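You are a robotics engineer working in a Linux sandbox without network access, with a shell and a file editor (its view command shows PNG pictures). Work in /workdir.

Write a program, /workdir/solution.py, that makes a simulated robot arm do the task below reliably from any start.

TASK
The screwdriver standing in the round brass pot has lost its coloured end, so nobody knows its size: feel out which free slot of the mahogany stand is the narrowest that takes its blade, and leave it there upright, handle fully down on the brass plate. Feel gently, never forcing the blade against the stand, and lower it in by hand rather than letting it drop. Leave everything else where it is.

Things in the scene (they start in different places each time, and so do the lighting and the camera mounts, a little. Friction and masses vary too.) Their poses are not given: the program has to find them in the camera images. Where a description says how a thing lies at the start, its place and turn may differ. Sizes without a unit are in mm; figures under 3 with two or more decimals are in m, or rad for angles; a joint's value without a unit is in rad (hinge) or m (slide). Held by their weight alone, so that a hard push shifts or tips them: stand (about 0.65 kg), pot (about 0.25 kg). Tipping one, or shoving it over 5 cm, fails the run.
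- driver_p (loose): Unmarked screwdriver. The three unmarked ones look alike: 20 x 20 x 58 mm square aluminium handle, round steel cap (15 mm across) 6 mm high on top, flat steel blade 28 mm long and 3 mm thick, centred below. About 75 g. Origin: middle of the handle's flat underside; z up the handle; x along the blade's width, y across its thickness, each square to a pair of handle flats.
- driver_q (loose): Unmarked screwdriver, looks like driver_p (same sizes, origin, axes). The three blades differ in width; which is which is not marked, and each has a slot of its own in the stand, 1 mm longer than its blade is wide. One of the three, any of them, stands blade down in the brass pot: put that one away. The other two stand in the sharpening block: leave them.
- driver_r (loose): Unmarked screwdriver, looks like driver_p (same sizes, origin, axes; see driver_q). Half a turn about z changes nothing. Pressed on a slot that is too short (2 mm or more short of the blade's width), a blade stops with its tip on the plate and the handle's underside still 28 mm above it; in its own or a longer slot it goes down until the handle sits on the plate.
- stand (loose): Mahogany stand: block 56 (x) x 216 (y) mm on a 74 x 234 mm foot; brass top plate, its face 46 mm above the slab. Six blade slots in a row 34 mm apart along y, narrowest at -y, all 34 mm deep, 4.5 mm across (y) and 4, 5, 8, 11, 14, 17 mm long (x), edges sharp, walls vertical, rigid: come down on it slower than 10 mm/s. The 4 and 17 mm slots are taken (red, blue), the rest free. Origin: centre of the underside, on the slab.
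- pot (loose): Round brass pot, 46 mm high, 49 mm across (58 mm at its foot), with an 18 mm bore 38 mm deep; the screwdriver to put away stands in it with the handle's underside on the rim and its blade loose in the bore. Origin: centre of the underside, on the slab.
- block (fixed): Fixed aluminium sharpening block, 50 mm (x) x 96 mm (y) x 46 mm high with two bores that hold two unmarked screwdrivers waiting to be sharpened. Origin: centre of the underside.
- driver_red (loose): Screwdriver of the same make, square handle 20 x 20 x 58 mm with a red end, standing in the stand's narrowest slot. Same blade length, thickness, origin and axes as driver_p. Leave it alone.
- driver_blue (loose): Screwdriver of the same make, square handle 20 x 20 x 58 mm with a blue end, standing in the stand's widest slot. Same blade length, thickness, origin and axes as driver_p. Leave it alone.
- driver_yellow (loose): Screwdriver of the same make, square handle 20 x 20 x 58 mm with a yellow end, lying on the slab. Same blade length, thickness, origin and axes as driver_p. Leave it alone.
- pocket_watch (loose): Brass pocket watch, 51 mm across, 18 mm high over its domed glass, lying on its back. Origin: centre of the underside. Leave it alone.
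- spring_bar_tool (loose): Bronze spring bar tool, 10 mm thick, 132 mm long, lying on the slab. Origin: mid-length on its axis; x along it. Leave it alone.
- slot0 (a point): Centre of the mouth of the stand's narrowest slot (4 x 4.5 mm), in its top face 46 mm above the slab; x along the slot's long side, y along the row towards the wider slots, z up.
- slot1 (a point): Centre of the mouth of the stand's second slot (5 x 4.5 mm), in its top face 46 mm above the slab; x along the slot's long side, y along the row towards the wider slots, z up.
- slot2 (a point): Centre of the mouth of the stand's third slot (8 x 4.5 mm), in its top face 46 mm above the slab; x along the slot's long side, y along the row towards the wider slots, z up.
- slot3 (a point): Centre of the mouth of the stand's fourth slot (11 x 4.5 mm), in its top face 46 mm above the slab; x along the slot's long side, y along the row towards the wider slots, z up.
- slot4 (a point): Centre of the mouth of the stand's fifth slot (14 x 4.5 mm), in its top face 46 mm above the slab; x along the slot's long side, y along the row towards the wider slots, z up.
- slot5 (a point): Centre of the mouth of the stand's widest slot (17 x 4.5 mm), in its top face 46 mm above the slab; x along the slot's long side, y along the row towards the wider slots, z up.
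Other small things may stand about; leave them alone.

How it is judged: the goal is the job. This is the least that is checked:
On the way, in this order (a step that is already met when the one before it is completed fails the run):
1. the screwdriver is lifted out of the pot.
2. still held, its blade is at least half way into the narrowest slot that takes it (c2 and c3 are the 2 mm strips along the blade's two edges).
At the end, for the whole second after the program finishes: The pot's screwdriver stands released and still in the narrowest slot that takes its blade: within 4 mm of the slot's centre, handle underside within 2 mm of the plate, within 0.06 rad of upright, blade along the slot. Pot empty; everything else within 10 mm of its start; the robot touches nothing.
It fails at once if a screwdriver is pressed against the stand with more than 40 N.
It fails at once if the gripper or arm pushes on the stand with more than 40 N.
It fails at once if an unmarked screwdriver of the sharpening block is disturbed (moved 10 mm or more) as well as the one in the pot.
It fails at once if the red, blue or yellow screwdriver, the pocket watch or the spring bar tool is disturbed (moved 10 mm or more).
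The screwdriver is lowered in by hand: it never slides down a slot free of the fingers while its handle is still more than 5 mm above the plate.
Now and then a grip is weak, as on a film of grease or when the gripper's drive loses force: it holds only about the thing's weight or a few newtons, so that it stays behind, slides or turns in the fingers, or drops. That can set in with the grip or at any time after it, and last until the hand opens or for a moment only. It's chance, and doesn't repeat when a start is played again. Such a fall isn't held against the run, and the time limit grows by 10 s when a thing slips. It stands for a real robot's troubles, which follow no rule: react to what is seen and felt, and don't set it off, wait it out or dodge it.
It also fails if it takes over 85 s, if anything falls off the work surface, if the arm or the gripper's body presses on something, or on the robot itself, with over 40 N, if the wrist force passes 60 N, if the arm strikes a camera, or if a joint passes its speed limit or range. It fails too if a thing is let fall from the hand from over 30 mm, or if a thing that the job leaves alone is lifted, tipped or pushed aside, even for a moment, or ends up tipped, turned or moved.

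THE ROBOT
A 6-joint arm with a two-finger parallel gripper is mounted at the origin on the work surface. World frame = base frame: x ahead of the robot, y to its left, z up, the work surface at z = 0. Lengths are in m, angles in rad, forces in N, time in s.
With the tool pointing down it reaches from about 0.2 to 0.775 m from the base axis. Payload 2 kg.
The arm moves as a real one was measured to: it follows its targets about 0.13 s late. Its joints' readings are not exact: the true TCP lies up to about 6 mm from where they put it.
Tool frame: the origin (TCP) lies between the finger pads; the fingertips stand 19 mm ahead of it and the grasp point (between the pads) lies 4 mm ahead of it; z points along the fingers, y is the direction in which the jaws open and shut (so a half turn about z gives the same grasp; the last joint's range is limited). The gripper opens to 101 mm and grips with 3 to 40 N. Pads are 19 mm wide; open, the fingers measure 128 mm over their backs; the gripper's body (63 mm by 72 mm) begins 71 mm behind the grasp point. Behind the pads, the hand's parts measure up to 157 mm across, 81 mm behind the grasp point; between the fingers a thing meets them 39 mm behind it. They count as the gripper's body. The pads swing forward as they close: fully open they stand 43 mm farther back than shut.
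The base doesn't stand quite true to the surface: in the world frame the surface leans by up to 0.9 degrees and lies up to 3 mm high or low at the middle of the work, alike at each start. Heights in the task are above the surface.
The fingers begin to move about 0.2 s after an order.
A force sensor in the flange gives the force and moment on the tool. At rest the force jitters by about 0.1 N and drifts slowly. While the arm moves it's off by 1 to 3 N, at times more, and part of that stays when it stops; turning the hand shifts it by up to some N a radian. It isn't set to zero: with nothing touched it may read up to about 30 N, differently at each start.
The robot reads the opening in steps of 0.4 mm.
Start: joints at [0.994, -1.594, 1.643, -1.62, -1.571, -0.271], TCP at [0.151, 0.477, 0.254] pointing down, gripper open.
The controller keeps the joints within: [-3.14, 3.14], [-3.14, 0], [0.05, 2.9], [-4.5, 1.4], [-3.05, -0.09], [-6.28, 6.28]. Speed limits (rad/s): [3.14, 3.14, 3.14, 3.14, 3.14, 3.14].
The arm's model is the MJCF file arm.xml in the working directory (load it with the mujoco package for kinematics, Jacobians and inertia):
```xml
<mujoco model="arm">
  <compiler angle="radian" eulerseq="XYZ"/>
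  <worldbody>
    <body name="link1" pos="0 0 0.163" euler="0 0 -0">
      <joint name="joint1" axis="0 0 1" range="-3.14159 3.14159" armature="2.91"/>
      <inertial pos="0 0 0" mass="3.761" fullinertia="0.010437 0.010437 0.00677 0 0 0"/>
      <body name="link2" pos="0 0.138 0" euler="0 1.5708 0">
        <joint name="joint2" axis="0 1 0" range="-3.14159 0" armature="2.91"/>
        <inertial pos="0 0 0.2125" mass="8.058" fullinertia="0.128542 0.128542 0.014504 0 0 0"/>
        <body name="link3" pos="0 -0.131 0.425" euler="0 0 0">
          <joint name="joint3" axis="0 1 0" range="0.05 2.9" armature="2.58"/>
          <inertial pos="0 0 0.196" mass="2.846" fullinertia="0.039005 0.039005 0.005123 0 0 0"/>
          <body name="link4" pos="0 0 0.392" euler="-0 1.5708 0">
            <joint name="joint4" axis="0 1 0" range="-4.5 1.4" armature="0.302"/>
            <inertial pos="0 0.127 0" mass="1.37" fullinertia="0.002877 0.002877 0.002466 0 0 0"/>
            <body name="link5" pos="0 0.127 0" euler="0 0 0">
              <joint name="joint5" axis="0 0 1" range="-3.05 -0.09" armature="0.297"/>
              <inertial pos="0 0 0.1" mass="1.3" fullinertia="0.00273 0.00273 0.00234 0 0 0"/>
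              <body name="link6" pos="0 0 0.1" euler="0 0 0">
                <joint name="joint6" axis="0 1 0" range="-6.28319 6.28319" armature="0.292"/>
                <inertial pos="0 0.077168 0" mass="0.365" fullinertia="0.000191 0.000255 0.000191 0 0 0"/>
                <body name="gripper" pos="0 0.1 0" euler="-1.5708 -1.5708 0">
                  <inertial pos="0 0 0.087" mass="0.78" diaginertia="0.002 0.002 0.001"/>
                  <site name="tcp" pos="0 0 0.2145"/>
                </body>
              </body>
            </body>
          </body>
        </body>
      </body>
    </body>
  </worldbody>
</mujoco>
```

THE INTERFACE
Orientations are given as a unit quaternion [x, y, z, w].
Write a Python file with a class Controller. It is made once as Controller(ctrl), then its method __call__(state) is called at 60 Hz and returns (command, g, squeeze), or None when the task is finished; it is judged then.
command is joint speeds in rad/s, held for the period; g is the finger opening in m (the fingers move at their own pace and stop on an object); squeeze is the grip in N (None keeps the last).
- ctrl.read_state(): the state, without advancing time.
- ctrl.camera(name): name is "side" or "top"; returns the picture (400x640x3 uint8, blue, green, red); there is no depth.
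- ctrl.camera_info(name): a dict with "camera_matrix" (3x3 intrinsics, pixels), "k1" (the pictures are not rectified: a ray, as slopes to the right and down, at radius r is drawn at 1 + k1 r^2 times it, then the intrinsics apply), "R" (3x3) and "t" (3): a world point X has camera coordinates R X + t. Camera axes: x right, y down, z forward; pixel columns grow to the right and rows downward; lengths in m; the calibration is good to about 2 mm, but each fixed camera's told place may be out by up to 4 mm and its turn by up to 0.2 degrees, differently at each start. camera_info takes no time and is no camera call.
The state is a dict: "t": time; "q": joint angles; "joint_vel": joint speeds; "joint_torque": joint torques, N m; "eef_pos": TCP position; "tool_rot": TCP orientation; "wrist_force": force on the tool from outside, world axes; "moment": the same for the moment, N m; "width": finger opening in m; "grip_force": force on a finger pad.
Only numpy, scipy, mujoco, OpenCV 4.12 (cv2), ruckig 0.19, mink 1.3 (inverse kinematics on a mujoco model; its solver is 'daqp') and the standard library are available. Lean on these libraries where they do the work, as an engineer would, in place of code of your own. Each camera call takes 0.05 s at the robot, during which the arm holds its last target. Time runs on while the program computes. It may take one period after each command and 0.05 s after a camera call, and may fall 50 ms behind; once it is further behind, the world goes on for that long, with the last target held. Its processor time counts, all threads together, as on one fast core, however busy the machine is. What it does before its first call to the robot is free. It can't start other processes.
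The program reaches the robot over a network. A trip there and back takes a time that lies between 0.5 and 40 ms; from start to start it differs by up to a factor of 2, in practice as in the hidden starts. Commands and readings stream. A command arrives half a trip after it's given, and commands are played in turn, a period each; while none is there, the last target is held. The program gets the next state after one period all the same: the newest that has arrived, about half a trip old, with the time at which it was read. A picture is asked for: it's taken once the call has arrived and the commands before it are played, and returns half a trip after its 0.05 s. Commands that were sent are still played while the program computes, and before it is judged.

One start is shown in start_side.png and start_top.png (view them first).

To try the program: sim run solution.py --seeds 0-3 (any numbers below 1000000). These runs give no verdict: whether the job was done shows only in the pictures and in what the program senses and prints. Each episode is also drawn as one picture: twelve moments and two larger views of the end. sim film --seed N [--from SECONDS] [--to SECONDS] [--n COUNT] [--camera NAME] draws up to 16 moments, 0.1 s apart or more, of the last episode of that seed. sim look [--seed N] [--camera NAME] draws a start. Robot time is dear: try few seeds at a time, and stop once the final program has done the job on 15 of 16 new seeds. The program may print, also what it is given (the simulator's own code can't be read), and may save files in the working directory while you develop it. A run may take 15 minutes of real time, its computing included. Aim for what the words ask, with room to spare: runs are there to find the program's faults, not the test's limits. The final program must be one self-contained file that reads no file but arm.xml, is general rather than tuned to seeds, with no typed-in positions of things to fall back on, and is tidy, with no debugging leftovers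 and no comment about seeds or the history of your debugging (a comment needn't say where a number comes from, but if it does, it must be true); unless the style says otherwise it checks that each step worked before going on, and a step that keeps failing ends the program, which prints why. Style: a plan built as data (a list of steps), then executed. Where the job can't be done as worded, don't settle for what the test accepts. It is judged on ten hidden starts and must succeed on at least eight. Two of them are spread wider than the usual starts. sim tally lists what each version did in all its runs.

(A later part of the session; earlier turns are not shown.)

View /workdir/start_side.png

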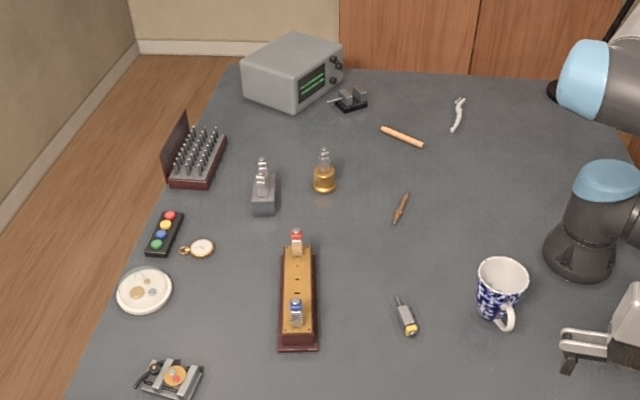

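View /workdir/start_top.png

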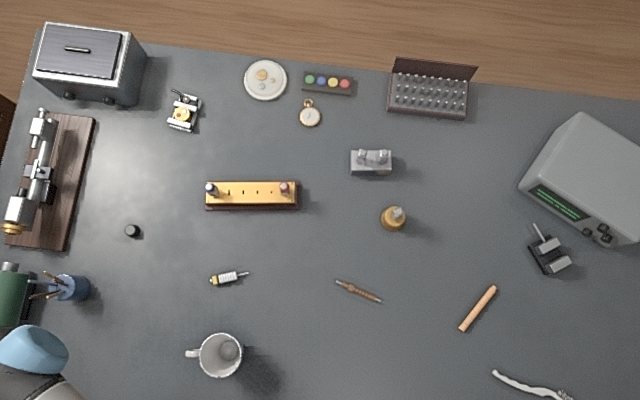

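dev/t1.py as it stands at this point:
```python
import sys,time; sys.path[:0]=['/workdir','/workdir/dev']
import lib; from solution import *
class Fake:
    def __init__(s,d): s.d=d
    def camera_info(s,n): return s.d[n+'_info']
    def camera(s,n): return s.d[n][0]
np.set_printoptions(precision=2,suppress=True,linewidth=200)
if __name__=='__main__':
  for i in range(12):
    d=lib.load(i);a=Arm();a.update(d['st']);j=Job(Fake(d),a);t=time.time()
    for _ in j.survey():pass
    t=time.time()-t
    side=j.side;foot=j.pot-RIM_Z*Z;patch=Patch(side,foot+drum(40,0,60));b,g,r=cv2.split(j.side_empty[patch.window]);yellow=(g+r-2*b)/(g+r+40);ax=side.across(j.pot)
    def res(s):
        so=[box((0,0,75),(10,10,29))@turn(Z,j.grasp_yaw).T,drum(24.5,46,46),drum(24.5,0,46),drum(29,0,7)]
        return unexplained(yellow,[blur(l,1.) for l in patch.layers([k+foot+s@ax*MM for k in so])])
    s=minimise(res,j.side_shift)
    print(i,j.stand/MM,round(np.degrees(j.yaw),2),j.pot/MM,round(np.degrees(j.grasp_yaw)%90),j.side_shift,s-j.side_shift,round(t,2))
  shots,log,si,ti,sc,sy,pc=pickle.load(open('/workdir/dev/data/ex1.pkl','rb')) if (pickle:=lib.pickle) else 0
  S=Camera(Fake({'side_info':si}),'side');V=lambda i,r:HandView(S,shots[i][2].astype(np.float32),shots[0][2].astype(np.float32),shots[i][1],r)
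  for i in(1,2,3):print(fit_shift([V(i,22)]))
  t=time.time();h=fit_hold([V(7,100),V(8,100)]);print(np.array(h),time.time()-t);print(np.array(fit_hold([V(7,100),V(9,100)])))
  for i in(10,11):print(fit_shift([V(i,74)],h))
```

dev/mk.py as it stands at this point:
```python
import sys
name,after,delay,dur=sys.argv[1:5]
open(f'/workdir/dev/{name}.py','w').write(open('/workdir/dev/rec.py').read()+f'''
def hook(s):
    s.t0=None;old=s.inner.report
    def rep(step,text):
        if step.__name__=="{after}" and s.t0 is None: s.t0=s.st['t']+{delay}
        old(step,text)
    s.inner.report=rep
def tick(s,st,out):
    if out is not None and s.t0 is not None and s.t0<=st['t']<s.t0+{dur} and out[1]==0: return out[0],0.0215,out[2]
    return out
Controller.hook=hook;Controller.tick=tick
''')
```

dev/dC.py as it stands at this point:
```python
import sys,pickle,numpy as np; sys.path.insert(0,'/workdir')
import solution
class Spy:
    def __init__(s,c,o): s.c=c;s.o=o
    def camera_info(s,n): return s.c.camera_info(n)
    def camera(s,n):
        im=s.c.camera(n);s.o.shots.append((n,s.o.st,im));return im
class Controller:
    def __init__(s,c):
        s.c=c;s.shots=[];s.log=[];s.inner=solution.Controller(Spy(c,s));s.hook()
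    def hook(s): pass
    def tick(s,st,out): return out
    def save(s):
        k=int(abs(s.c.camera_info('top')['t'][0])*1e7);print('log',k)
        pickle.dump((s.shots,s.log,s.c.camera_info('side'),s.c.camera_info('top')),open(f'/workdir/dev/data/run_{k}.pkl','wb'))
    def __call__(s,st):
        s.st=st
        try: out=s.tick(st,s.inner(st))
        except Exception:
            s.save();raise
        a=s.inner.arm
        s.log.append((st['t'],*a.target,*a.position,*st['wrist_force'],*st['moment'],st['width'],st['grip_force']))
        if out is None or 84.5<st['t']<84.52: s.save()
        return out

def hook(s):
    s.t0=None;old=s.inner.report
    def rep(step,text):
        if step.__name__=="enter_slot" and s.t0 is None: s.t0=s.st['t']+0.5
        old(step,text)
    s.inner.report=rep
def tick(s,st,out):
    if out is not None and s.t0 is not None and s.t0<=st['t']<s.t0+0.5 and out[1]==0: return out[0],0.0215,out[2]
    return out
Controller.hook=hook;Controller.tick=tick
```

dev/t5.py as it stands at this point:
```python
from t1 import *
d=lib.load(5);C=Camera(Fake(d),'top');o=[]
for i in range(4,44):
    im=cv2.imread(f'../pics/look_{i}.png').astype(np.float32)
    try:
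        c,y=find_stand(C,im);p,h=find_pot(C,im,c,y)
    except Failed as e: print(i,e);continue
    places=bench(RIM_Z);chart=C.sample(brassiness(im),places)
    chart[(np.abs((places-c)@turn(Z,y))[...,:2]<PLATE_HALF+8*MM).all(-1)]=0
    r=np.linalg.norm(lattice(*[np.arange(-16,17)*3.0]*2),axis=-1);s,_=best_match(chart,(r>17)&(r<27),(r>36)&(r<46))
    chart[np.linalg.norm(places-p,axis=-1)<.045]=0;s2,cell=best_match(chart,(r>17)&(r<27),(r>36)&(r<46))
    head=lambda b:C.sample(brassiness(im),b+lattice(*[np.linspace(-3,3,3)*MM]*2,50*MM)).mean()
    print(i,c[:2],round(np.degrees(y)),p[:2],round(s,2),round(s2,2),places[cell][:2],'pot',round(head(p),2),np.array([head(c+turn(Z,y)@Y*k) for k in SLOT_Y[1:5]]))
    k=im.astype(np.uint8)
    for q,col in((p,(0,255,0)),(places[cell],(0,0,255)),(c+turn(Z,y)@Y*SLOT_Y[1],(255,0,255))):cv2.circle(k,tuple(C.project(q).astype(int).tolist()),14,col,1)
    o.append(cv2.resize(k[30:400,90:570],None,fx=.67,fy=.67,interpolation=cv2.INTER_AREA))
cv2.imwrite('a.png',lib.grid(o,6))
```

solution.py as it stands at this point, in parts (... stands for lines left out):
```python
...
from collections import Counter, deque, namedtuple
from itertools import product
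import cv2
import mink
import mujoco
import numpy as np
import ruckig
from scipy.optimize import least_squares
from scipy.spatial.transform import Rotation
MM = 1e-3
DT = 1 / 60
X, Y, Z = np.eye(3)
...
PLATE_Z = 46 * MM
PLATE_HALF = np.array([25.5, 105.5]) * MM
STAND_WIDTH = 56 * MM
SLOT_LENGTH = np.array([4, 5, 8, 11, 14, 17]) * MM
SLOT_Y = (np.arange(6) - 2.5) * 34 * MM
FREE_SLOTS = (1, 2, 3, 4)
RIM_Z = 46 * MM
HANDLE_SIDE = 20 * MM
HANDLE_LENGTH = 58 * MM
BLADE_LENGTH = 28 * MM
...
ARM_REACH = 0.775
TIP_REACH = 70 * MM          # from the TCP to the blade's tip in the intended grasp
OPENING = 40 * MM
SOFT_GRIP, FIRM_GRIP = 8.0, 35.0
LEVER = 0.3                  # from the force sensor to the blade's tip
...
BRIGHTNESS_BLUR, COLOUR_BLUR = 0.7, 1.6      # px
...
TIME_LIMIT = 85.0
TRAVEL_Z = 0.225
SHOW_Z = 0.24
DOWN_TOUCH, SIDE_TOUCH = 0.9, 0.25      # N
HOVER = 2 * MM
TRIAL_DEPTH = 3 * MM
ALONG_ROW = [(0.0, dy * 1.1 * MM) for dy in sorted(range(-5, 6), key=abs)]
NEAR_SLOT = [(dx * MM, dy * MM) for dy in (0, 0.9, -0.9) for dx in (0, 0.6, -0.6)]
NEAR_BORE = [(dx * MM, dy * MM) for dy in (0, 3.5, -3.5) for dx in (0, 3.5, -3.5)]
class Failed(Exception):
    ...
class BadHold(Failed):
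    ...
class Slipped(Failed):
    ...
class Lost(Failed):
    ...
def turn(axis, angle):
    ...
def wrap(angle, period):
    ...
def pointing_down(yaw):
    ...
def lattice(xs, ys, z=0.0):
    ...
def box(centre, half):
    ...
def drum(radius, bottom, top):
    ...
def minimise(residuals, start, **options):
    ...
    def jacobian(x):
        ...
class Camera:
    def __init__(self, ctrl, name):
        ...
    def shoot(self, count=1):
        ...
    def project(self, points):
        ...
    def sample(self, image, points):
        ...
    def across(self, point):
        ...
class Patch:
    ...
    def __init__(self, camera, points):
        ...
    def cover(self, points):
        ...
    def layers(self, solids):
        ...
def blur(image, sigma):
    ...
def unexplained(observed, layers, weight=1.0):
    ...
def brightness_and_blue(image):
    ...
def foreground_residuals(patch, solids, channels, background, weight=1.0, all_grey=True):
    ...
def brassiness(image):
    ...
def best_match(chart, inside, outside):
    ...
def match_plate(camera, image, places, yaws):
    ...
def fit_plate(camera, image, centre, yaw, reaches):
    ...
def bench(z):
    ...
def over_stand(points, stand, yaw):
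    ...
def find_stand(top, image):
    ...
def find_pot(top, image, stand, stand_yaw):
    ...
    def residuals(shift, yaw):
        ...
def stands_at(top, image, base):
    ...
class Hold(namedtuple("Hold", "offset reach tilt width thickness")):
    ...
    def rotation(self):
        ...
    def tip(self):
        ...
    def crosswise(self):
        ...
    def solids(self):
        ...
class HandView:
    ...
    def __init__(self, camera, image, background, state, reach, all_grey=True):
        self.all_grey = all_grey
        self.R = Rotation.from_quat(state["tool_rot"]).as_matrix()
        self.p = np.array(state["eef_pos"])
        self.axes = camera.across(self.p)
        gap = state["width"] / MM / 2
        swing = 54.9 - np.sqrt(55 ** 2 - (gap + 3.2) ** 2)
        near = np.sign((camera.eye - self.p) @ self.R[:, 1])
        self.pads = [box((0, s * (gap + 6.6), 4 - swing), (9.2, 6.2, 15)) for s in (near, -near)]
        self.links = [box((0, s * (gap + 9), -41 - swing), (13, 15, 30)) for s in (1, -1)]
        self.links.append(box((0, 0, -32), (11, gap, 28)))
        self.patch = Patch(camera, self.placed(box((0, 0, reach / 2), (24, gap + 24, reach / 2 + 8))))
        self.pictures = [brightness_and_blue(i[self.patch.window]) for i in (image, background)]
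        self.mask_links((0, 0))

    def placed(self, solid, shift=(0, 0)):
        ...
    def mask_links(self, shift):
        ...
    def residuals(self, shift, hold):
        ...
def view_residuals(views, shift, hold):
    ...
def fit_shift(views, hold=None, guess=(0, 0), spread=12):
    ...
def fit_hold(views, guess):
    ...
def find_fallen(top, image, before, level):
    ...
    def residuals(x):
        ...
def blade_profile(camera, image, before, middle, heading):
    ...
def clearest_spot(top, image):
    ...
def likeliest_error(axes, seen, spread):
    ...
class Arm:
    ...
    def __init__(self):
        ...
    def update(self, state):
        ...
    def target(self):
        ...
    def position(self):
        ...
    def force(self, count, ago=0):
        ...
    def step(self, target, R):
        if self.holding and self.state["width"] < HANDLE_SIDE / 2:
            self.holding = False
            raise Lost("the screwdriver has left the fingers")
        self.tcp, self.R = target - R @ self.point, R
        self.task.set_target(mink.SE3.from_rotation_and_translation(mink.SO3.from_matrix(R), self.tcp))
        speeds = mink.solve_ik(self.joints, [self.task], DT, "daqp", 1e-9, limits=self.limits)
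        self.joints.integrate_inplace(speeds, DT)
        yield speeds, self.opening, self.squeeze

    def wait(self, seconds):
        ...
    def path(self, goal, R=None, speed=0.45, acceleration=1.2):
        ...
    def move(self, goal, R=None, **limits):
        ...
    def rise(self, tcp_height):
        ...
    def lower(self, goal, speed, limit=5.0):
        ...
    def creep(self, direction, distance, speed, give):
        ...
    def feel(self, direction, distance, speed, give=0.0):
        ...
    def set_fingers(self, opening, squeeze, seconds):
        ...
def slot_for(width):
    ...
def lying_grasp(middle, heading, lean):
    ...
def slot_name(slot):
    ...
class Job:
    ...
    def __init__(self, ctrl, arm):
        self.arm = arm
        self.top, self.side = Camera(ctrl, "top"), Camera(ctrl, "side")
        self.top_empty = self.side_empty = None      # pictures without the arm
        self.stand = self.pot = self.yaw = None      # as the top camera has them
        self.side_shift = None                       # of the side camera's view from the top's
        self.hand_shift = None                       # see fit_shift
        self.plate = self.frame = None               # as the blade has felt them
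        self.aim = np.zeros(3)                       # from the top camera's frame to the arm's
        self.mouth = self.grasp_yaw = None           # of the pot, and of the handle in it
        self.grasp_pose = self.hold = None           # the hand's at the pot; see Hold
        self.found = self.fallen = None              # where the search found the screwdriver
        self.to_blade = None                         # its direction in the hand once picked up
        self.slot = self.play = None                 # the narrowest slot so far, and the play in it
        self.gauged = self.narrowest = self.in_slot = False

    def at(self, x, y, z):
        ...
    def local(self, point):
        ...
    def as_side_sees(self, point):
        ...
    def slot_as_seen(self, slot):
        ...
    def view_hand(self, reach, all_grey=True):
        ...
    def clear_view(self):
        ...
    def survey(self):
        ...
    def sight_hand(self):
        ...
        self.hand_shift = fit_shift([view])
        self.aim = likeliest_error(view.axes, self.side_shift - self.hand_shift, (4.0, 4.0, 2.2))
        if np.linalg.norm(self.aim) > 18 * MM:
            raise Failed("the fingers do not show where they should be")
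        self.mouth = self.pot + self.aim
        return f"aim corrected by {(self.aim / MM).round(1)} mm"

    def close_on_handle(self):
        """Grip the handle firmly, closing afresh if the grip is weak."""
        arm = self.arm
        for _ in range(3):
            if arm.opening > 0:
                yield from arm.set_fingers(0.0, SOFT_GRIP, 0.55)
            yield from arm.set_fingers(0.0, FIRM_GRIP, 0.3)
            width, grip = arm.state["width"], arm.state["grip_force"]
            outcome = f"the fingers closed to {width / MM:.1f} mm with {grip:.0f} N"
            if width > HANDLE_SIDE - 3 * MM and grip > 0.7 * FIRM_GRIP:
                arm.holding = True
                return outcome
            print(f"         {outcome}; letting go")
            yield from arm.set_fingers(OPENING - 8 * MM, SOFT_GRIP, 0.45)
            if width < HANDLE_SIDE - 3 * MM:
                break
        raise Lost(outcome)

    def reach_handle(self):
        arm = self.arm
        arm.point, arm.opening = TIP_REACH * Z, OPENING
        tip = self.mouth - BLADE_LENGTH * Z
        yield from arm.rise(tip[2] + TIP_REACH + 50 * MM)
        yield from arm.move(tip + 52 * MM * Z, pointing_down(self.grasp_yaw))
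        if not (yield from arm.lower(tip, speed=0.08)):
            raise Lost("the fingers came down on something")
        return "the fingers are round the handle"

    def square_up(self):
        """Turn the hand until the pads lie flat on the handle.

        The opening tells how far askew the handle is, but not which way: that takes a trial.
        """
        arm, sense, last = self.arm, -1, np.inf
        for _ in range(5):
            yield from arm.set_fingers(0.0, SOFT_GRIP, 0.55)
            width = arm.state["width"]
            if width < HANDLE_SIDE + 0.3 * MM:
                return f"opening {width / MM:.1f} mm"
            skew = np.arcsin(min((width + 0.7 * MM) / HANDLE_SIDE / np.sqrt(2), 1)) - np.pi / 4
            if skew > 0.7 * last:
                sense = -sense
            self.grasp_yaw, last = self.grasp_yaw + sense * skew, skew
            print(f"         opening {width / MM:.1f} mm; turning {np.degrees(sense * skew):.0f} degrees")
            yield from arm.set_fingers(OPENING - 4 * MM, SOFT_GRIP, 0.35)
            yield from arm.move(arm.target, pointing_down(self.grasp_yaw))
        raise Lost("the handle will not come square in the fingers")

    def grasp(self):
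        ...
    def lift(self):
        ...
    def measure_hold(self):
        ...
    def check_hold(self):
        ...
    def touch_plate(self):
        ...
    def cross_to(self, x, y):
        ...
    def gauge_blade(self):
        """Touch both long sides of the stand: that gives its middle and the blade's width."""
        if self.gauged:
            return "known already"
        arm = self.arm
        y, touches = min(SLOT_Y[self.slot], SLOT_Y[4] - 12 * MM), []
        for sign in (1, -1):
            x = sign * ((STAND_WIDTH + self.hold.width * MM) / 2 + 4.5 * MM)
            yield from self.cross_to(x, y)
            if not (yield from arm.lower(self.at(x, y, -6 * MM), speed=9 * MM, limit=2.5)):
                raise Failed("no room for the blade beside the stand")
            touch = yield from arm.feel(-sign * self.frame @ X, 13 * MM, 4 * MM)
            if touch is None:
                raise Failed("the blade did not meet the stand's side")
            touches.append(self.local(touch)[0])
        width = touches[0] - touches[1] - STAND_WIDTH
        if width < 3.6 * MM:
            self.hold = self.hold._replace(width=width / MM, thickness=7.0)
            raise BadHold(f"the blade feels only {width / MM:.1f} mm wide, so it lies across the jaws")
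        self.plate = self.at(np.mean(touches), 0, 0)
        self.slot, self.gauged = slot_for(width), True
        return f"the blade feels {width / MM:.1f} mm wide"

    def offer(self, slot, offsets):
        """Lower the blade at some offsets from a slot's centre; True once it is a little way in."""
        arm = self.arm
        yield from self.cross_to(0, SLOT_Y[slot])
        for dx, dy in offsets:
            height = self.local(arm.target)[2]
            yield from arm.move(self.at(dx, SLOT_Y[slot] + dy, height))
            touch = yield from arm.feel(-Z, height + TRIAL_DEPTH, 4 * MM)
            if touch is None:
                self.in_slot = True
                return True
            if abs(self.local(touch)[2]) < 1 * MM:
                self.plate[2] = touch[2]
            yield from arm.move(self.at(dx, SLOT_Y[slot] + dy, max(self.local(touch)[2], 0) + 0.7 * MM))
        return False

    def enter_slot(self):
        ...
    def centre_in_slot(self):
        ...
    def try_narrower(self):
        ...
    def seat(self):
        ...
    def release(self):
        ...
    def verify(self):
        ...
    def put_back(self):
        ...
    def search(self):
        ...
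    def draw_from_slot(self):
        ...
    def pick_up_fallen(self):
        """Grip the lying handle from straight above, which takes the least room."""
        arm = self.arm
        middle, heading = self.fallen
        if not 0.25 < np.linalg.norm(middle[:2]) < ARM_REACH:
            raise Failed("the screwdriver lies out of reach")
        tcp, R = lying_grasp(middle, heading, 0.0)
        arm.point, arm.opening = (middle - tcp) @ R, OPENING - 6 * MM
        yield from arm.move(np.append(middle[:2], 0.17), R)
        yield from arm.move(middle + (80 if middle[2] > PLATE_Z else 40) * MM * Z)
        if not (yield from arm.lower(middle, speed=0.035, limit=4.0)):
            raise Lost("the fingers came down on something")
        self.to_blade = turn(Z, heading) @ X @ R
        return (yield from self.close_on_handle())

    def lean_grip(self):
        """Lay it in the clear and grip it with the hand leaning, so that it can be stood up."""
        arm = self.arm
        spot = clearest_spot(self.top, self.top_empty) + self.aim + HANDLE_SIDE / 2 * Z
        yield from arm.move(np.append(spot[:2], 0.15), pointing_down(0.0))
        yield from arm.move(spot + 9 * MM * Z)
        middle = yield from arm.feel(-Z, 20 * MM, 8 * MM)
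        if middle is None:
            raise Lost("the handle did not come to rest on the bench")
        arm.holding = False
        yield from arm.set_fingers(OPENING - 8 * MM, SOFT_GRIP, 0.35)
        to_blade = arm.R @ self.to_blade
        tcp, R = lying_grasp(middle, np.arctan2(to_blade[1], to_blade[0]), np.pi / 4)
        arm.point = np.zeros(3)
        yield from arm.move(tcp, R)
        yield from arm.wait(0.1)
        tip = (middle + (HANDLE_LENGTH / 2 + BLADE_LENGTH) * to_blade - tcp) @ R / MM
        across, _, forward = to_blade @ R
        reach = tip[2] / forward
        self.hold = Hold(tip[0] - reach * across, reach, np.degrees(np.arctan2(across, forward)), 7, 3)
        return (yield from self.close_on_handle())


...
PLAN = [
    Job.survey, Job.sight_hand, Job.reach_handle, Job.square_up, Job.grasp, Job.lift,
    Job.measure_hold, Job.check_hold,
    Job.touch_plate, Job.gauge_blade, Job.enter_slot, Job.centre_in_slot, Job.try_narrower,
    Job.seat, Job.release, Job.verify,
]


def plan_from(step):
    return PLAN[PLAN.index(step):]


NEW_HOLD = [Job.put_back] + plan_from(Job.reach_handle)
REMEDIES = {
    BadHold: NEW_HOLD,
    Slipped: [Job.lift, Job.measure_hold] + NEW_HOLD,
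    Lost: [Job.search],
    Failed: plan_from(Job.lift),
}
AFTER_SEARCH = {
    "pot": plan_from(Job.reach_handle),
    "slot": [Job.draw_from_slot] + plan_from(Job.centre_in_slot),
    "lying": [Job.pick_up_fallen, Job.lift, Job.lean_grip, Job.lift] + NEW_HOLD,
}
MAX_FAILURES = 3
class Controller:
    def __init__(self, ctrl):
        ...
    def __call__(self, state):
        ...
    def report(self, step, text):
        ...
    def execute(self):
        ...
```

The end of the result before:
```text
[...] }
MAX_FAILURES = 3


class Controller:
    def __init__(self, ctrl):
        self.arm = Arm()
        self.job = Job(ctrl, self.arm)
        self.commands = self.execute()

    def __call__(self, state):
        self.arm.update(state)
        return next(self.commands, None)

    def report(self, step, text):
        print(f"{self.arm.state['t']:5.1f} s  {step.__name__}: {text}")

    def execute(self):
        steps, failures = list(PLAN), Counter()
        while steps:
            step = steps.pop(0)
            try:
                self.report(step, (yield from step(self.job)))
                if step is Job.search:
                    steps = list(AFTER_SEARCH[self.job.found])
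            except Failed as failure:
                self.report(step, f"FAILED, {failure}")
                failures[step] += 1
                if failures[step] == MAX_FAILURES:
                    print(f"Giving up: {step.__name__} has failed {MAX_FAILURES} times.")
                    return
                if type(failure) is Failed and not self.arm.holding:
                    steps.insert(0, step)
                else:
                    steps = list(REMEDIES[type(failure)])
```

```bash
cd /workdir; python - <<'E'
s=open('solution.py').read()
def rep(a,b):
    global s
    assert s.count(a)==1,(s.count(a),a)
    s=s.replace(a,b)
def between(a,b,new):
    global s
    i=s.index(a);j=s.index(b,i) if b else len(s)
    s=s[:i]+new+s[j:]
between('    def close_on_handle','    def reach_handle','''    def close_on_handle(self):
        """Grip the handle firmly, closing afresh if the grip is weak."""
        arm = self.arm
        for attempt in (1, 2, 3):
            if arm.opening > 0:
                yield from arm.set_fingers(0.0, SOFT_GRIP, 0.55)
            yield from arm.set_fingers(0.0, FIRM_GRIP, 0.3)
            width, grip = arm.state["width"], arm.state["grip_force"]
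            outcome = f"the fingers closed to {width / MM:.1f} mm with {grip:.0f} N (try {attempt})"
            if width < HANDLE_SIDE - 3 * MM:
                break
            if grip > 0.8 * FIRM_GRIP:
                arm.holding = True
                return outcome
            yield from arm.set_fingers(OPENING - 8 * MM, SOFT_GRIP, 0.45)
        yield from arm.set_fingers(OPENING - 6 * MM, SOFT_GRIP, 0.5)
        raise Lost(outcome)

''')
rep('''            print(f"         opening {width / MM:.1f} mm; turning {np.degrees(sense * skew):.0f} degrees")
''','')
rep('''        for _ in range(5):
            yield from arm.set_fingers(0.0''','''        for turns in range(5):
            yield from arm.set_fingers(0.0''')
rep('''return f"opening {width / MM:.1f} mm"''','''return f"the pads lie flat after {turns} turns"''')
rep('''        spot = clearest_spot(self.top, self.top_empty) + self.aim + HANDLE_SIDE / 2 * Z
''','''        spot = self.clearing + self.aim + HANDLE_SIDE / 2 * Z
''')
rep('''        tcp, R = lying_grasp(middle, heading, 0.0)
''','''        self.clearing = clearest_spot(self.top, self.top_empty)
        tcp, R = lying_grasp(middle, heading, 0.0)
''')
rep('''        self.to_blade = None                         # its direction in the hand once picked up
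''','''        self.to_blade = self.clearing = None         # its direction in the hand; where to lay it
''')
rep('''            if abs(self.local(touch)[2]) < 1 * MM:
                self.plate[2] = touch[2]
            yield from arm.move(self.at(dx, SLOT_Y[slot] + dy, max(self.local(touch)[2], 0) + 0.7 * MM))''','''            if abs(self.local(touch)[2]) < 1 * MM:
                self.plate[2] = touch[2]
            clear = max(self.local(touch)[2], 0) + 0.7 * MM
            yield from arm.move(self.at(dx, SLOT_Y[slot] + dy, clear))''')
rep('''f"the blade feels only {width / MM:.1f} mm wide, so it lies across the jaws"''','''f"the blade feels {width / MM:.1f} mm wide, so it lies across the jaws"''')
rep('''        self.hold = Hold(tip[0] - reach * across, reach, np.degrees(np.arctan2(across, forward)), 7, 3)
''','''        self.hold = Hold(offset=tip[0] - reach * across, reach=reach, width=7.0, thickness=3.0,
                         tilt=np.degrees(np.arctan2(across, forward)))
''')
rep('''        self.task.set_target(mink.SE3.from_rotation_and_translation(mink.SO3.from_matrix(R), self.tcp))
''','''        pose = mink.SE3.from_rotation_and_translation(mink.SO3.from_matrix(R), self.tcp)
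        self.task.set_target(pose)
''')
rep('''NEW_HOLD = [Job.put_back] + plan_from(Job.reach_handle)
REMEDIES''','''# What to do next after each kind of failure. A plain failure with an empty hand is tried again.
NEW_HOLD = [Job.put_back] + plan_from(Job.reach_handle)
REMEDIES''')
rep('''        swing = 54.9''','''        # The pads swing back on links as they open; the links themselves are masked out.
        swing = 54.9''')
open('solution.py','w').write(s)
E
awk 'length>101{print FILENAME": "FNR": "length}' solution.py; sed -n 345,750p solution.py
cd dev; python t5.py | grep '^28 '; python - <<'E'
from t1 import *
d=lib.load(5);C=Camera(Fake(d),'top');m=[]
for i in range(4,44):
    im=cv2.imread(f'../pics/look_{i}.png').astype(np.float32);c,y=find_stand(C,im)
    head = lattice(*[np.linspace(-10, 10, 7) * MM] * 2, HANDLE_LENGTH - 4 * MM)
    e=[C.sample(im,c+(head+k*Y)@turn(Z,y).T) for k in SLOT_Y[[0,-1]]];m.append(np.subtract(*[(k[...,2]-k[...,0]).mean() for k in e]))
print(min(m),max(m))
E
```

```bash
cd /workdir; python dev/mk.py dC enter_slot 0.5 7; python dev/mk.py dD touch_plate 0.0 2.5
cp dev/rec.py dev/dE.py; echo "solution.slot_for=lambda w:4" >> dev/dE.py
sim run dev/dC.py --seeds 8 | cut -c1-150;sim run dev/dD.py --seeds 10 | cut -c1-150; sim run dev/dE.py --seeds 11 | cut -c1-150
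```

```text
solution.py: 351: 102
        # The pads swing back on links as they open; the links themselves are masked out.
        swing = 54.9 - np.sqrt(55 ** 2 - (gap + 3.2) ** 2)
        near = np.sign((camera.eye - self.p) @ self.R[:, 1])
        self.pads = [box((0, s * (gap + 6.6), 4 - swing), (9.2, 6.2, 15)) for s in (near, -near)]
        self.links = [box((0, s * (gap + 9), -41 - swing), (13, 15, 30)) for s in (1, -1)]
        self.links.append(box((0, 0, -32), (11, gap, 28)))
        self.patch = Patch(camera, self.placed(box((0, 0, reach / 2), (24, gap + 24, reach / 2 + 8))))
        self.pictures = [brightness_and_blue(i[self.patch.window]) for i in (image, background)]
        self.mask_links((0, 0))

    def placed(self, solid, shift=(0, 0)):
        return solid @ self.R.T + self.p + MM * np.array(shift) @ self.axes

    def mask_links(self, shift):
        self.weight = self.patch.layers([self.placed(link, shift) for link in self.links])[-1]

    def residuals(self, shift, hold):
        solids = self.pads
        if hold:
            handle, blade = hold.solids()
            solids = [self.pads[0], handle, self.pads[1], blade]
        placed = [self.placed(solid, shift) for solid in solids]
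        return foreground_residuals(self.patch, placed, *self.pictures, self.weight, self.all_grey)


def view_residuals(views, shift, hold):
    return np.concatenate([view.residuals(shift, hold) for view in views])


def fit_shift(views, hold=None, guess=(0, 0), spread=12):
    """How far, in mm across the line of sight, the hand shows from where the readings put it."""
    shifts = np.add(guess, list(product(np.arange(-spread, spread + 1, 2.0), repeat=2)))
    shift = min(shifts, key=lambda s: np.abs(views[0].residuals(s, hold)).sum())
    for view in views:
        view.mask_links(shift)
    return minimise(lambda s: view_residuals(views, s, hold), shift, loss="soft_l1", f_scale=8)


def fit_hold(views, guess):
    """The hand's shift and how the screwdriver sits in it, from two turns of the wrist."""
    hold = Hold(0.0, TIP_REACH / MM, 0.0, 6.0, 6.0)
    shift = fit_shift(views, hold, guess, 6)
    for field, values in (("reach", np.arange(55, 113, 3.0)), ("tilt", np.arange(-40, 41, 5.0)),
                          ("offset", np.arange(-8, 9, 2.0))):
        hold = min((hold._replace(**{field: value}) for value in values),
                   key=lambda h: np.abs(view_residuals(views, shift, h)).sum())
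    best = minimise(lambda x: view_residuals(views, x[:2], Hold(*x[2:])), [*shift, *hold],
                    loss="soft_l1", f_scale=8)
    return best[:2], Hold(*best[2:5], *np.abs(best[5:]))


def find_fallen(top, image, before, level):
    """The middle and heading of a handle that lies flat at some level, and was not there before."""
    places = bench(level + HANDLE_SIDE)
    paler = top.sample(blur(image[..., 0] - before[..., 0], 1.0), places)
    radius = np.linalg.norm(lattice(*[np.arange(-20, 21) * 3.0] * 2), axis=-1)
    score, cell = best_match(np.clip(paler, 0, 60), radius < 18, radius > 50)
    if score < 10:
        raise Failed("the screwdriver is nowhere to be seen")
    spot = places[cell] - HANDLE_SIDE / 2 * Z
    patch = Patch(top, spot + box((0, 0, 0), (70, 70, 10)))
    pictures = [brightness_and_blue(picture[patch.window]) for picture in (image, before)]

    def residuals(x):
        handle = box((0, 0, 0), (30, 10, 10)) @ turn(Z, np.radians(x[2])).T
        return foreground_residuals(patch, [handle + spot + MM * np.append(x[:2], 0)], *pictures)

    starts = [(d * np.cos(a), d * np.sin(a), np.degrees(a))
              for a in np.radians(np.arange(0, 180, 15)) for d in range(-18, 19, 6)]
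    best = minimise(residuals, min(starts, key=lambda x: (residuals(x) ** 2).sum()))
    return spot + MM * np.append(best[:2], 0), np.radians(best[2])


def blade_profile(camera, image, before, middle, heading):
    """The change in brightness, mm by mm, across where the blade of a lying handle would be."""
    strip = lattice(np.arange(41, 55.0) * MM, np.arange(-9, 10.0) * MM) @ turn(Z, heading).T
    return camera.sample((image - before).mean(2), middle + strip).mean(0)


def clearest_spot(top, image):
    """The place within easy reach that is farthest from anything in the picture."""
    places = bench(0.0)
    chart = top.sample(image, places)
    edges = np.abs(blur(chart, 0.7) - blur(chart, 2.5)).max(-1) > 9
    room = cv2.distanceTransform(np.uint8(~edges), cv2.DIST_L2, 5) * 3 * MM
    radius = np.linalg.norm(places, axis=-1)
    room[(np.abs(radius - 0.52) > 0.14) | (np.abs(places[..., 1]) > 0.6 * radius)] = 0
    if room.max() < 55 * MM:
        raise Failed("there is no clear place on the bench")
    return places[np.unravel_index(room.argmax(), room.shape)]


def likeliest_error(axes, seen, spread):
    """The likeliest 3-D error, given its spread on each axis and the two parts a camera saw."""
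    prior = np.diag(np.square(spread))
    return MM * prior @ axes.T @ np.linalg.solve(axes @ prior @ axes.T + 0.5 * np.eye(2), seen)


# ------------------------------------------------------------------------------ motion

class Arm:
    """Moves a point carried by the hand. The moving methods are generators of commands."""

    def __init__(self):
        model = mujoco.MjModel.from_xml_path("arm.xml")
        self.joints = mink.Configuration(model)
        self.task = mink.FrameTask("tcp", "site", position_cost=1.0, orientation_cost=0.5)
        self.limits = [mink.ConfigurationLimit(model),
                       mink.VelocityLimit(model, {model.joint(i).name: 2.6 for i in range(6)})]
        self.forces = deque(maxlen=60)
        self.point = np.zeros(3)     # the moved point, in the tool frame
        self.opening, self.squeeze, self.holding = OPENING, SOFT_GRIP, False
        self.state = self.tcp = self.R = self.home = None

    def update(self, state):
        if self.state is None:
            self.joints.update(np.array(state["q"]))
            self.tcp = np.array(state["eef_pos"])
            self.R = Rotation.from_quat(state["tool_rot"]).as_matrix()
            self.home = self.tcp, self.R
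        self.state = state
        # Sideways forces on the blade show far more cleanly in the moment than in the force.
        mx, my, _ = state["moment"]
        self.forces.append(np.array([-my / LEVER, mx / LEVER, state["wrist_force"][2]]))

    @property
    def target(self):
        return self.tcp + self.R @ self.point

    @property
    def position(self):
        return self.state["eef_pos"] + Rotation.from_quat(self.state["tool_rot"]).apply(self.point)

    def force(self, count, ago=0):
        """The force on the blade: the mean of some readings, the last of them `ago` periods old."""
        return np.mean(list(self.forces)[:len(self.forces) - ago][-count:], axis=0)

    def step(self, target, R):
        if self.holding and self.state["width"] < HANDLE_SIDE / 2:
            self.holding = False
            raise Lost("the screwdriver has left the fingers")
        self.tcp, self.R = target - R @ self.point, R
        pose = mink.SE3.from_rotation_and_translation(mink.SO3.from_matrix(R), self.tcp)
        self.task.set_target(pose)
        speeds = mink.solve_ik(self.joints, [self.task], DT, "daqp", 1e-9, limits=self.limits)
        self.joints.integrate_inplace(speeds, DT)
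        yield speeds, self.opening, self.squeeze

    def wait(self, seconds):
        for _ in range(round(seconds / DT)):
            yield from self.step(self.target, self.R)

    def path(self, goal, R=None, speed=0.45, acceleration=1.2):
        """The poses, one per period, of a smooth straight move."""
        start, R0 = self.target, self.R
        rotation = np.zeros(3) if R is None else Rotation.from_matrix(R @ R0.T).as_rotvec()
        length, angle = (max(np.linalg.norm(v), 1e-6) for v in (goal - start, rotation))
        request, profile = ruckig.InputParameter(1), ruckig.Trajectory(1)
        request.current_position, request.target_position = [0.0], [1.0]
        request.max_velocity = [min(speed / length, 1.8 / angle)]
        request.max_acceleration = [min(acceleration / length, 6.0 / angle)]
        request.max_jerk = [12 * request.max_acceleration[0]]
        ruckig.Ruckig(1).calculate(request, profile)
        for time in np.arange(DT, profile.duration + DT, DT):
            share = profile.at_time(min(time, profile.duration))[0][0]
            yield start + share * (goal - start), turn(rotation, share) @ R0

    def move(self, goal, R=None, **limits):
        for pose in self.path(goal, R, **limits):
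            yield from self.step(*pose)

    def rise(self, tcp_height):
        if self.tcp[2] < tcp_height:
            yield from self.move(self.target + (tcp_height - self.tcp[2]) * Z)

    def lower(self, goal, speed, limit=5.0):
        """Move down through what should be free space; stop and back off if it is not."""
        rest = self.force(6)[2]
        for pose in [*self.path(goal, speed=speed, acceleration=0.6), *[(goal, self.R)] * 12]:
            yield from self.step(*pose)
            if self.force(2)[2] - rest > limit:
                yield from self.move(self.position + 3 * MM * Z, acceleration=4.0)
                return False
        return True

    def creep(self, direction, distance, speed, give):
        """Move until the force rises and back off; return where, and how clearly, it rose."""
        threshold = DOWN_TOUCH if direction[2] else SIDE_TOUCH
        yield from self.wait(0.2)
        first = rest = self.force(4)
        steps = int(np.ceil(distance / speed / DT))
        for count in range(steps + 12):
            if count > 24:
                rest = self.force(12, ago=12)
            if (rest - self.force(2)) @ direction > threshold:
                touch = self.position
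                yield from self.step(touch - 0.5 * MM * direction, self.R)
                yield from self.wait(0.12)
                peak = max((rest - self.force(2, ago)) @ direction for ago in range(8))
                return touch, peak / threshold
            stride = (count < steps) * distance / steps * direction
            stride += give * DT * (self.force(3) - first) * (1, 1, 0)
            yield from self.step(self.target + stride, self.R)
        return None, 0.0

    def feel(self, direction, distance, speed, give=0.0):
        """Creep along a direction until the blade touches; return where, or None.

        A faint touch may be the sensor's noise, and counts only if it comes again in the same
        place. Meanwhile the hand gives way to sideways forces at `give` m/s per N.
        """
        end, faint = self.target @ direction + distance, None
        while True:
            left = max(end - self.target @ direction, 0.1 * MM)
            touch, clarity = yield from self.creep(direction, left, speed, give)
            if touch is None or clarity > 2.0:
                return touch
            if faint is not None and np.linalg.norm(touch - faint) < 1.2 * MM:
                return touch
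            faint = touch

    def set_fingers(self, opening, squeeze, seconds):
        self.opening, self.squeeze = opening, squeeze
        yield from self.wait(seconds)


# ----------------------------------------------------------------------------- the job

def slot_for(width):
    """The narrowest free slot that should take a blade of roughly this width."""
    return next((s for s in FREE_SLOTS if SLOT_LENGTH[s] > width - 0.5 * MM), FREE_SLOTS[-1])


def lying_grasp(middle, heading, lean):
    """The TCP and orientation that grip a lying handle, with the hand leaning towards its cap."""
    to_blade, jaws = turn(Z, heading) @ X, turn(Z, wrap(heading + np.pi / 2, np.pi)) @ X
    ahead = np.sin(lean) * to_blade - np.cos(lean) * Z
    tcp = middle - 6 * MM * np.sin(lean) * to_blade + 10.5 * MM * Z - 4 * MM * ahead
    return tcp, np.column_stack([np.cross(jaws, ahead), jaws, ahead])


def slot_name(slot):
    return f"the {SLOT_LENGTH[slot] / MM:.0f} mm slot"


class Job:
    """The steps of the plan, and what they have learnt so far.

    A step is a generator of commands that returns a line for the report or raises Failed.
    """

    def __init__(self, ctrl, arm):
        self.arm = arm
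        self.top, self.side = Camera(ctrl, "top"), Camera(ctrl, "side")
        self.top_empty = self.side_empty = None      # pictures without the arm
        self.stand = self.pot = self.yaw = None      # as the top camera has them
        self.side_shift = None                       # of the side camera's view from the top's
        self.hand_shift = None                       # see fit_shift
        self.plate = self.frame = None               # as the blade has felt them
        self.aim = np.zeros(3)                       # from the top camera's frame to the arm's
        self.mouth = self.grasp_yaw = None           # of the pot, and of the handle in it
        self.grasp_pose = self.hold = None           # the hand's at the pot; see Hold
        self.found = self.fallen = None              # where the search found the screwdriver
        self.to_blade = self.clearing = None         # its direction in the hand; where to lay it
        self.slot = self.play = None                 # the narrowest slot so far, and the play in it
        self.gauged = self.narrowest = self.in_slot = False

    def at(self, x, y, z):
        """A point given in the plate's frame."""
        return self.plate + self.frame @ (x, y, z)

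    def local(self, point):
        return (point - self.plate) @ self.frame

    def as_side_sees(self, point):
        return point + MM * self.side_shift @ self.side.across(point)

    def slot_as_seen(self, slot):
        return self.stand + self.frame @ Y * SLOT_Y[slot]

    def view_hand(self, reach, all_grey=True):
        yield from self.arm.wait(0.3)
        image = self.side.shoot()
        return HandView(self.side, image, self.side_empty, self.arm.state, reach, all_grey)

    def clear_view(self):
        """Take the arm back to where it started, out of the cameras' way."""
        arm = self.arm
        arm.point = np.zeros(3)
        yield from arm.rise(TRAVEL_Z)
        yield from arm.move(*arm.home)
        yield from arm.wait(0.2)

    # Picking up.

    def survey(self):
        yield from self.arm.wait(DT)
        self.top_empty, self.side_empty = self.top.shoot(2), self.side.shoot(2)
        self.stand, yaw = find_stand(self.top, self.top_empty)
        self.pot, self.grasp_yaw = find_pot(self.top, self.top_empty, self.stand, yaw)
        nearby = self.stand + lattice(*[np.arange(-140, 141, 2.0) * MM] * 2)
        centre, _ = match_plate(self.side, self.side_empty, nearby, [yaw])
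        centre, side_yaw = fit_plate(self.side, self.side_empty, centre, yaw, (3 * MM, 2 * MM))
        if np.linalg.norm(centre - self.stand) > 25 * MM:
            raise Failed("the two cameras disagree about the stand")
        self.side_shift = self.side.across(centre) @ (centre - self.stand) / MM
        self.yaw = (yaw + side_yaw) / 2
        self.frame, self.plate = turn(Z, self.yaw), self.stand.copy()
        return f"stand at {self.stand[:2].round(3)}, pot at {self.pot[:2].round(3)}"

    def sight_hand(self):
        """Correct the pot's place for the disagreement between the arm and the cameras."""
        arm = self.arm
        yield from arm.move(np.append(self.pot[:2], 0.17), pointing_down(self.grasp_yaw))
        view = yield from self.view_hand(22)
        self.hand_shift = fit_shift([view])
        self.aim = likeliest_error(view.axes, self.side_shift - self.hand_shift, (4.0, 4.0, 2.2))
        if np.linalg.norm(self.aim) > 18 * MM:
            raise Failed("the fingers do not show where they should be")
        self.mouth = self.pot + self.aim
        return f"aim corrected by {(self.aim / MM).round(1)} mm"

    def close_on_handle(self):
        """Grip the handle firmly, closing afresh if the grip is weak."""
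        arm = self.arm
        for attempt in (1, 2, 3):
            if arm.opening > 0:
                yield from arm.set_fingers(0.0, SOFT_GRIP, 0.55)
            yield from arm.set_fingers(0.0, FIRM_GRIP, 0.3)
            width, grip = arm.state["width"], arm.state["grip_force"]
            outcome = f"the fingers closed to {width / MM:.1f} mm with {grip:.0f} N (try {attempt})"
            if width < HANDLE_SIDE - 3 * MM:
                break
            if grip > 0.8 * FIRM_GRIP:
                arm.holding = True
                return outcome
            yield from arm.set_fingers(OPENING - 8 * MM, SOFT_GRIP, 0.45)
        yield from arm.set_fingers(OPENING - 6 * MM, SOFT_GRIP, 0.5)
        raise Lost(outcome)

    def reach_handle(self):
        arm = self.arm
        arm.point, arm.opening = TIP_REACH * Z, OPENING
        tip = self.mouth - BLADE_LENGTH * Z
        yield from arm.rise(tip[2] + TIP_REACH + 50 * MM)
        yield from arm.move(tip + 52 * MM * Z, pointing_down(self.grasp_yaw))
        if not (yield from arm.lower(tip, speed=0.08)):
            raise Lost("the fingers came down on something")
        return "the fingers are round the handle"

    def square_up(self):
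        """Turn the hand until the pads lie flat on the handle.

        The opening tells how far askew the handle is, but not which way: that takes a trial.
        """
        arm, sense, last = self.arm, -1, np.inf
        for turns in range(5):
            yield from arm.set_fingers(0.0, SOFT_GRIP, 0.55)
            width = arm.state["width"]
            if width < HANDLE_SIDE + 0.3 * MM:
                return f"the pads lie flat after {turns} turns"
            skew = np.arcsin(min((width + 0.7 * MM) / HANDLE_SIDE / np.sqrt(2), 1)) - np.pi / 4
            if skew > 0.7 * last:
                sense = -sense
            self.grasp_yaw, last = self.grasp_yaw + sense * skew, skew
            yield from arm.set_fingers(OPENING - 4 * MM, SOFT_GRIP, 0.35)
            yield from arm.move(arm.target, pointing_down(self.grasp_yaw))
        raise Lost("the handle will not come square in the fingers")

    def grasp(self):
        outcome = yield from self.close_on_handle()
        self.grasp_pose = self.arm.tcp, self.arm.R
        return outcome

    def lift(self):
        self.in_slot = False
        yield from self.arm.move(self.arm.target + 35 * MM * Z, speed=0.1, acceleration=0.5)
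        yield from self.arm.rise(TRAVEL_Z)
        return "still in the fingers"

    def measure_hold(self):
        """Show the blade to the side camera, from two sides, with the bright plate behind it."""
        arm = self.arm
        backdrop = self.as_side_sees(self.stand + self.frame @ (0, -25 * MM, 0))
        sight = self.side.eye - backdrop
        place = backdrop + sight * (SHOW_Z - PLATE_Z) / sight[2] + (TIP_REACH - 10 * MM) * Z
        facing = np.arctan2(-sight[0], sight[1])
        arm.point, views = np.zeros(3), []
        for yaw in (facing + np.copysign(1.0, self.grasp_yaw - facing), facing):
            yield from arm.move(place, pointing_down(yaw))
            views.insert(0, (yield from self.view_hand(106)))
        self.hand_shift, self.hold = fit_hold(views, self.hand_shift)
        return ", ".join(f"{name} {value:.1f}" for name, value in self.hold._asdict().items())

    def check_hold(self):
        yield from self.arm.wait(DT)
        grasp_pose, self.grasp_pose = self.grasp_pose, None
        if abs(self.hold.tilt) > 7 or abs(self.hold.reach * MM - TIP_REACH) > 10 * MM:
            raise BadHold("the screwdriver has moved in the fingers")
        self.hold = self.hold._replace(offset=self.hold.tip[0] / MM, tilt=0.0)
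        if grasp_pose:
            tcp, R = grasp_pose
            self.mouth[:2] = (tcp + R @ self.hold.tip)[:2]
        if self.hold.crosswise:
            raise BadHold("the blade lies across the jaws; a finger would meet the next handle")
        return "the blade lies along the jaws"
28 [ 0.46 -0.04] 14 [ 0.52 -0.26] 0.51 0.45 [0.78 0.29] pot 0.0 [0.86 0.87 0.87 0.87]
37.630806 69.344124
```

```text
seed 8: ran (57.08 s, 0.65 s of it while the program computed)
  peaks (forces smoothed over 0.04 s; joint_speed as a share of its limit): {'wrist_N': 4.5, 'joint_speed': 0.6}
  printed:
      0.0 s  survey: stand at [0.562 0.103], pot at [ 0.526 -0.067]
      2.8 s  sight_hand: aim corrected by [ 1.1  4.7 -1.8] mm
      4.3 s  reach_handle: the fingers are round the handle
      4.9 s  square_up: the pads lie flat after 0 turns
      5.2 s  grasp: the fingers closed to 19.0 mm with 38 N (try 1)
      6.5 s  lift: still in the fingers
      9.3 s  measure_hold: offset -0.4, reach 65.1, tilt 1.6, width 10.7, thickness 4.1
      9.6 s  check_hold: the blade lies along the jaws
     13.3 s  touch_plate: plate corrected by [-1.8  7.5  1.1] mm
     20.9 s  gauge_blade: the blade feels 9.9 mm wide
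     23.3 s  enter_slot: the 11 mm slot takes the blade
     25.7 s  centre_in_slot: FAILED, no wall where the slot should end
     27.0 s  lift: still in the fingers
     29.8 s  measure_hold: offset -31.6, reach 51.8, tilt -3.9, width 0.4, thickness 13.8
     31.2 s  put_back: FAILED, the screwdriver has left the fingers
     33.7 s  search: it stands in the 11 mm slot
     39.3 s  draw_from_slot: the fingers closed to 19.3 mm with 34 N (try 1)
     42.6 s  centre_in_slot: 1.2 mm of play along the 11 mm slot
     45.3 s  try_narrower: no free slot narrower than the 11 mm slot takes it
     51.9 s  seat: handle on the plate, blade 27.7 mm deep
     53.1 s  release: hand clear
     55.6 s  verify: the screwdriver stands in the 11 mm slot
    log 678550
seed 8 drawn, picture: /workdir/pics/film_43_8.png
1 run
seed 10: ran (69.43 s, 0.95 s of it while the program computed)
  peaks (forces smoothed over 0.04 s; joint_speed as a share of its limit): {'wrist_N': 9.82, 'joint_speed': 0.68}
  printed:
      0.0 s  survey: stand at [0.579 0.077], pot at [ 0.524 -0.273]
      3.1 s  sight_hand: aim corrected by [ 2.   3.2 -1.5] mm
      4.7 s  reach_handle: the fingers are round the handle
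      5.3 s  square_up: the pads lie flat after 0 turns
      5.6 s  grasp: the fingers closed to 19.3 mm with 37 N (try 1)
      6.9 s  lift: still in the fingers
     10.1 s  measure_hold: offset -3.8, reach 68.2, tilt 3.5, width 10.0, thickness 3.5
     10.4 s  check_hold: the blade lies along the jaws
     14.4 s  touch_plate: plate corrected by [-1.   5.9 -0.2] mm
     19.4 s  gauge_blade: FAILED, no room for the blade beside the stand
     20.6 s  lift: still in the fingers
     23.1 s  measure_hold: offset -5.6, reach 130.5, tilt 20.7, width 45.8, thickness 30.0
     23.4 s  check_hold: FAILED, the screwdriver has moved in the fingers
     29.4 s  put_back: FAILED, the handle did not come to rest on the pot's rim
     30.6 s  lift: still in the fingers
     33.8 s  measure_hold: offset 39.5, reach 77.3, tilt -2.2, width 61.3, thickness 32.6
     40.0 s  put_back: it stands in the pot
     42.0 s  reach_handle: the fingers are round the handle
     42.5 s  square_up: the pads lie flat after 0 turns
     43.3 s  grasp: FAILED, the fingers closed to -0.0 mm with 0 N (try 1)
     46.6 s  search: it stands in the 5 mm slot
     51.9 s  draw_from_slot: FAILED, the fingers closed to -0.0 mm with 0 N (try 1)
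     54.7 s  search: it stands in the 5 mm slot
     60.0 s  draw_from_slot: FAILED, the fingers closed to -0.0 mm with 0 N (try 1)
     62.8 s  search: it stands in the 5 mm slot
     68.0 s  draw_from_slot: FAILED, the fingers closed to -0.0 mm with 0 N (try 1)
    Giving up: draw_from_slot has failed 3 times.
    log 656367
seed 10 drawn, picture: /workdir/pics/film_44_10.png
1 run
seed 11: ran (51.47 s, 0.37 s of it while the program computed)
  peaks (forces smoothed over 0.04 s; joint_speed as a share of its limit): {'wrist_N': 5.01, 'joint_speed': 0.56}
  printed:
      0.0 s  survey: stand at [0.543 0.082], pot at [ 0.429 -0.157]
      2.8 s  sight_hand: aim corrected by [ 6.9  1.5 -0.7] mm
      4.4 s  reach_handle: the fingers are round the handle
      6.2 s  square_up: the pads lie flat after 1 turns
      6.5 s  grasp: the fingers closed to 19.0 mm with 37 N (try 1)
      7.8 s  lift: still in the fingers
     10.8 s  measure_hold: offset -0.1, reach 69.0, tilt 1.2, width 9.8, thickness 3.1
     11.1 s  check_hold: the blade lies along the jaws
     15.1 s  touch_plate: plate corrected by [ 5.6  6.2 -0.7] mm
     22.4 s  gauge_blade: the blade feels 9.9 mm wide
     24.9 s  enter_slot: the 14 mm slot takes the blade
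     30.2 s  centre_in_slot: 4.2 mm of play along the 14 mm slot
     39.7 s  try_narrower: no free slot narrower than the 11 mm slot takes it
     46.4 s  seat: handle on the plate, blade 27.6 mm deep
     47.5 s  release: hand clear
     50.1 s  verify: the screwdriver stands in the 11 mm slot
    log 214607
seed 11 drawn, picture: /workdir/pics/film_45_11.png
1 run
```

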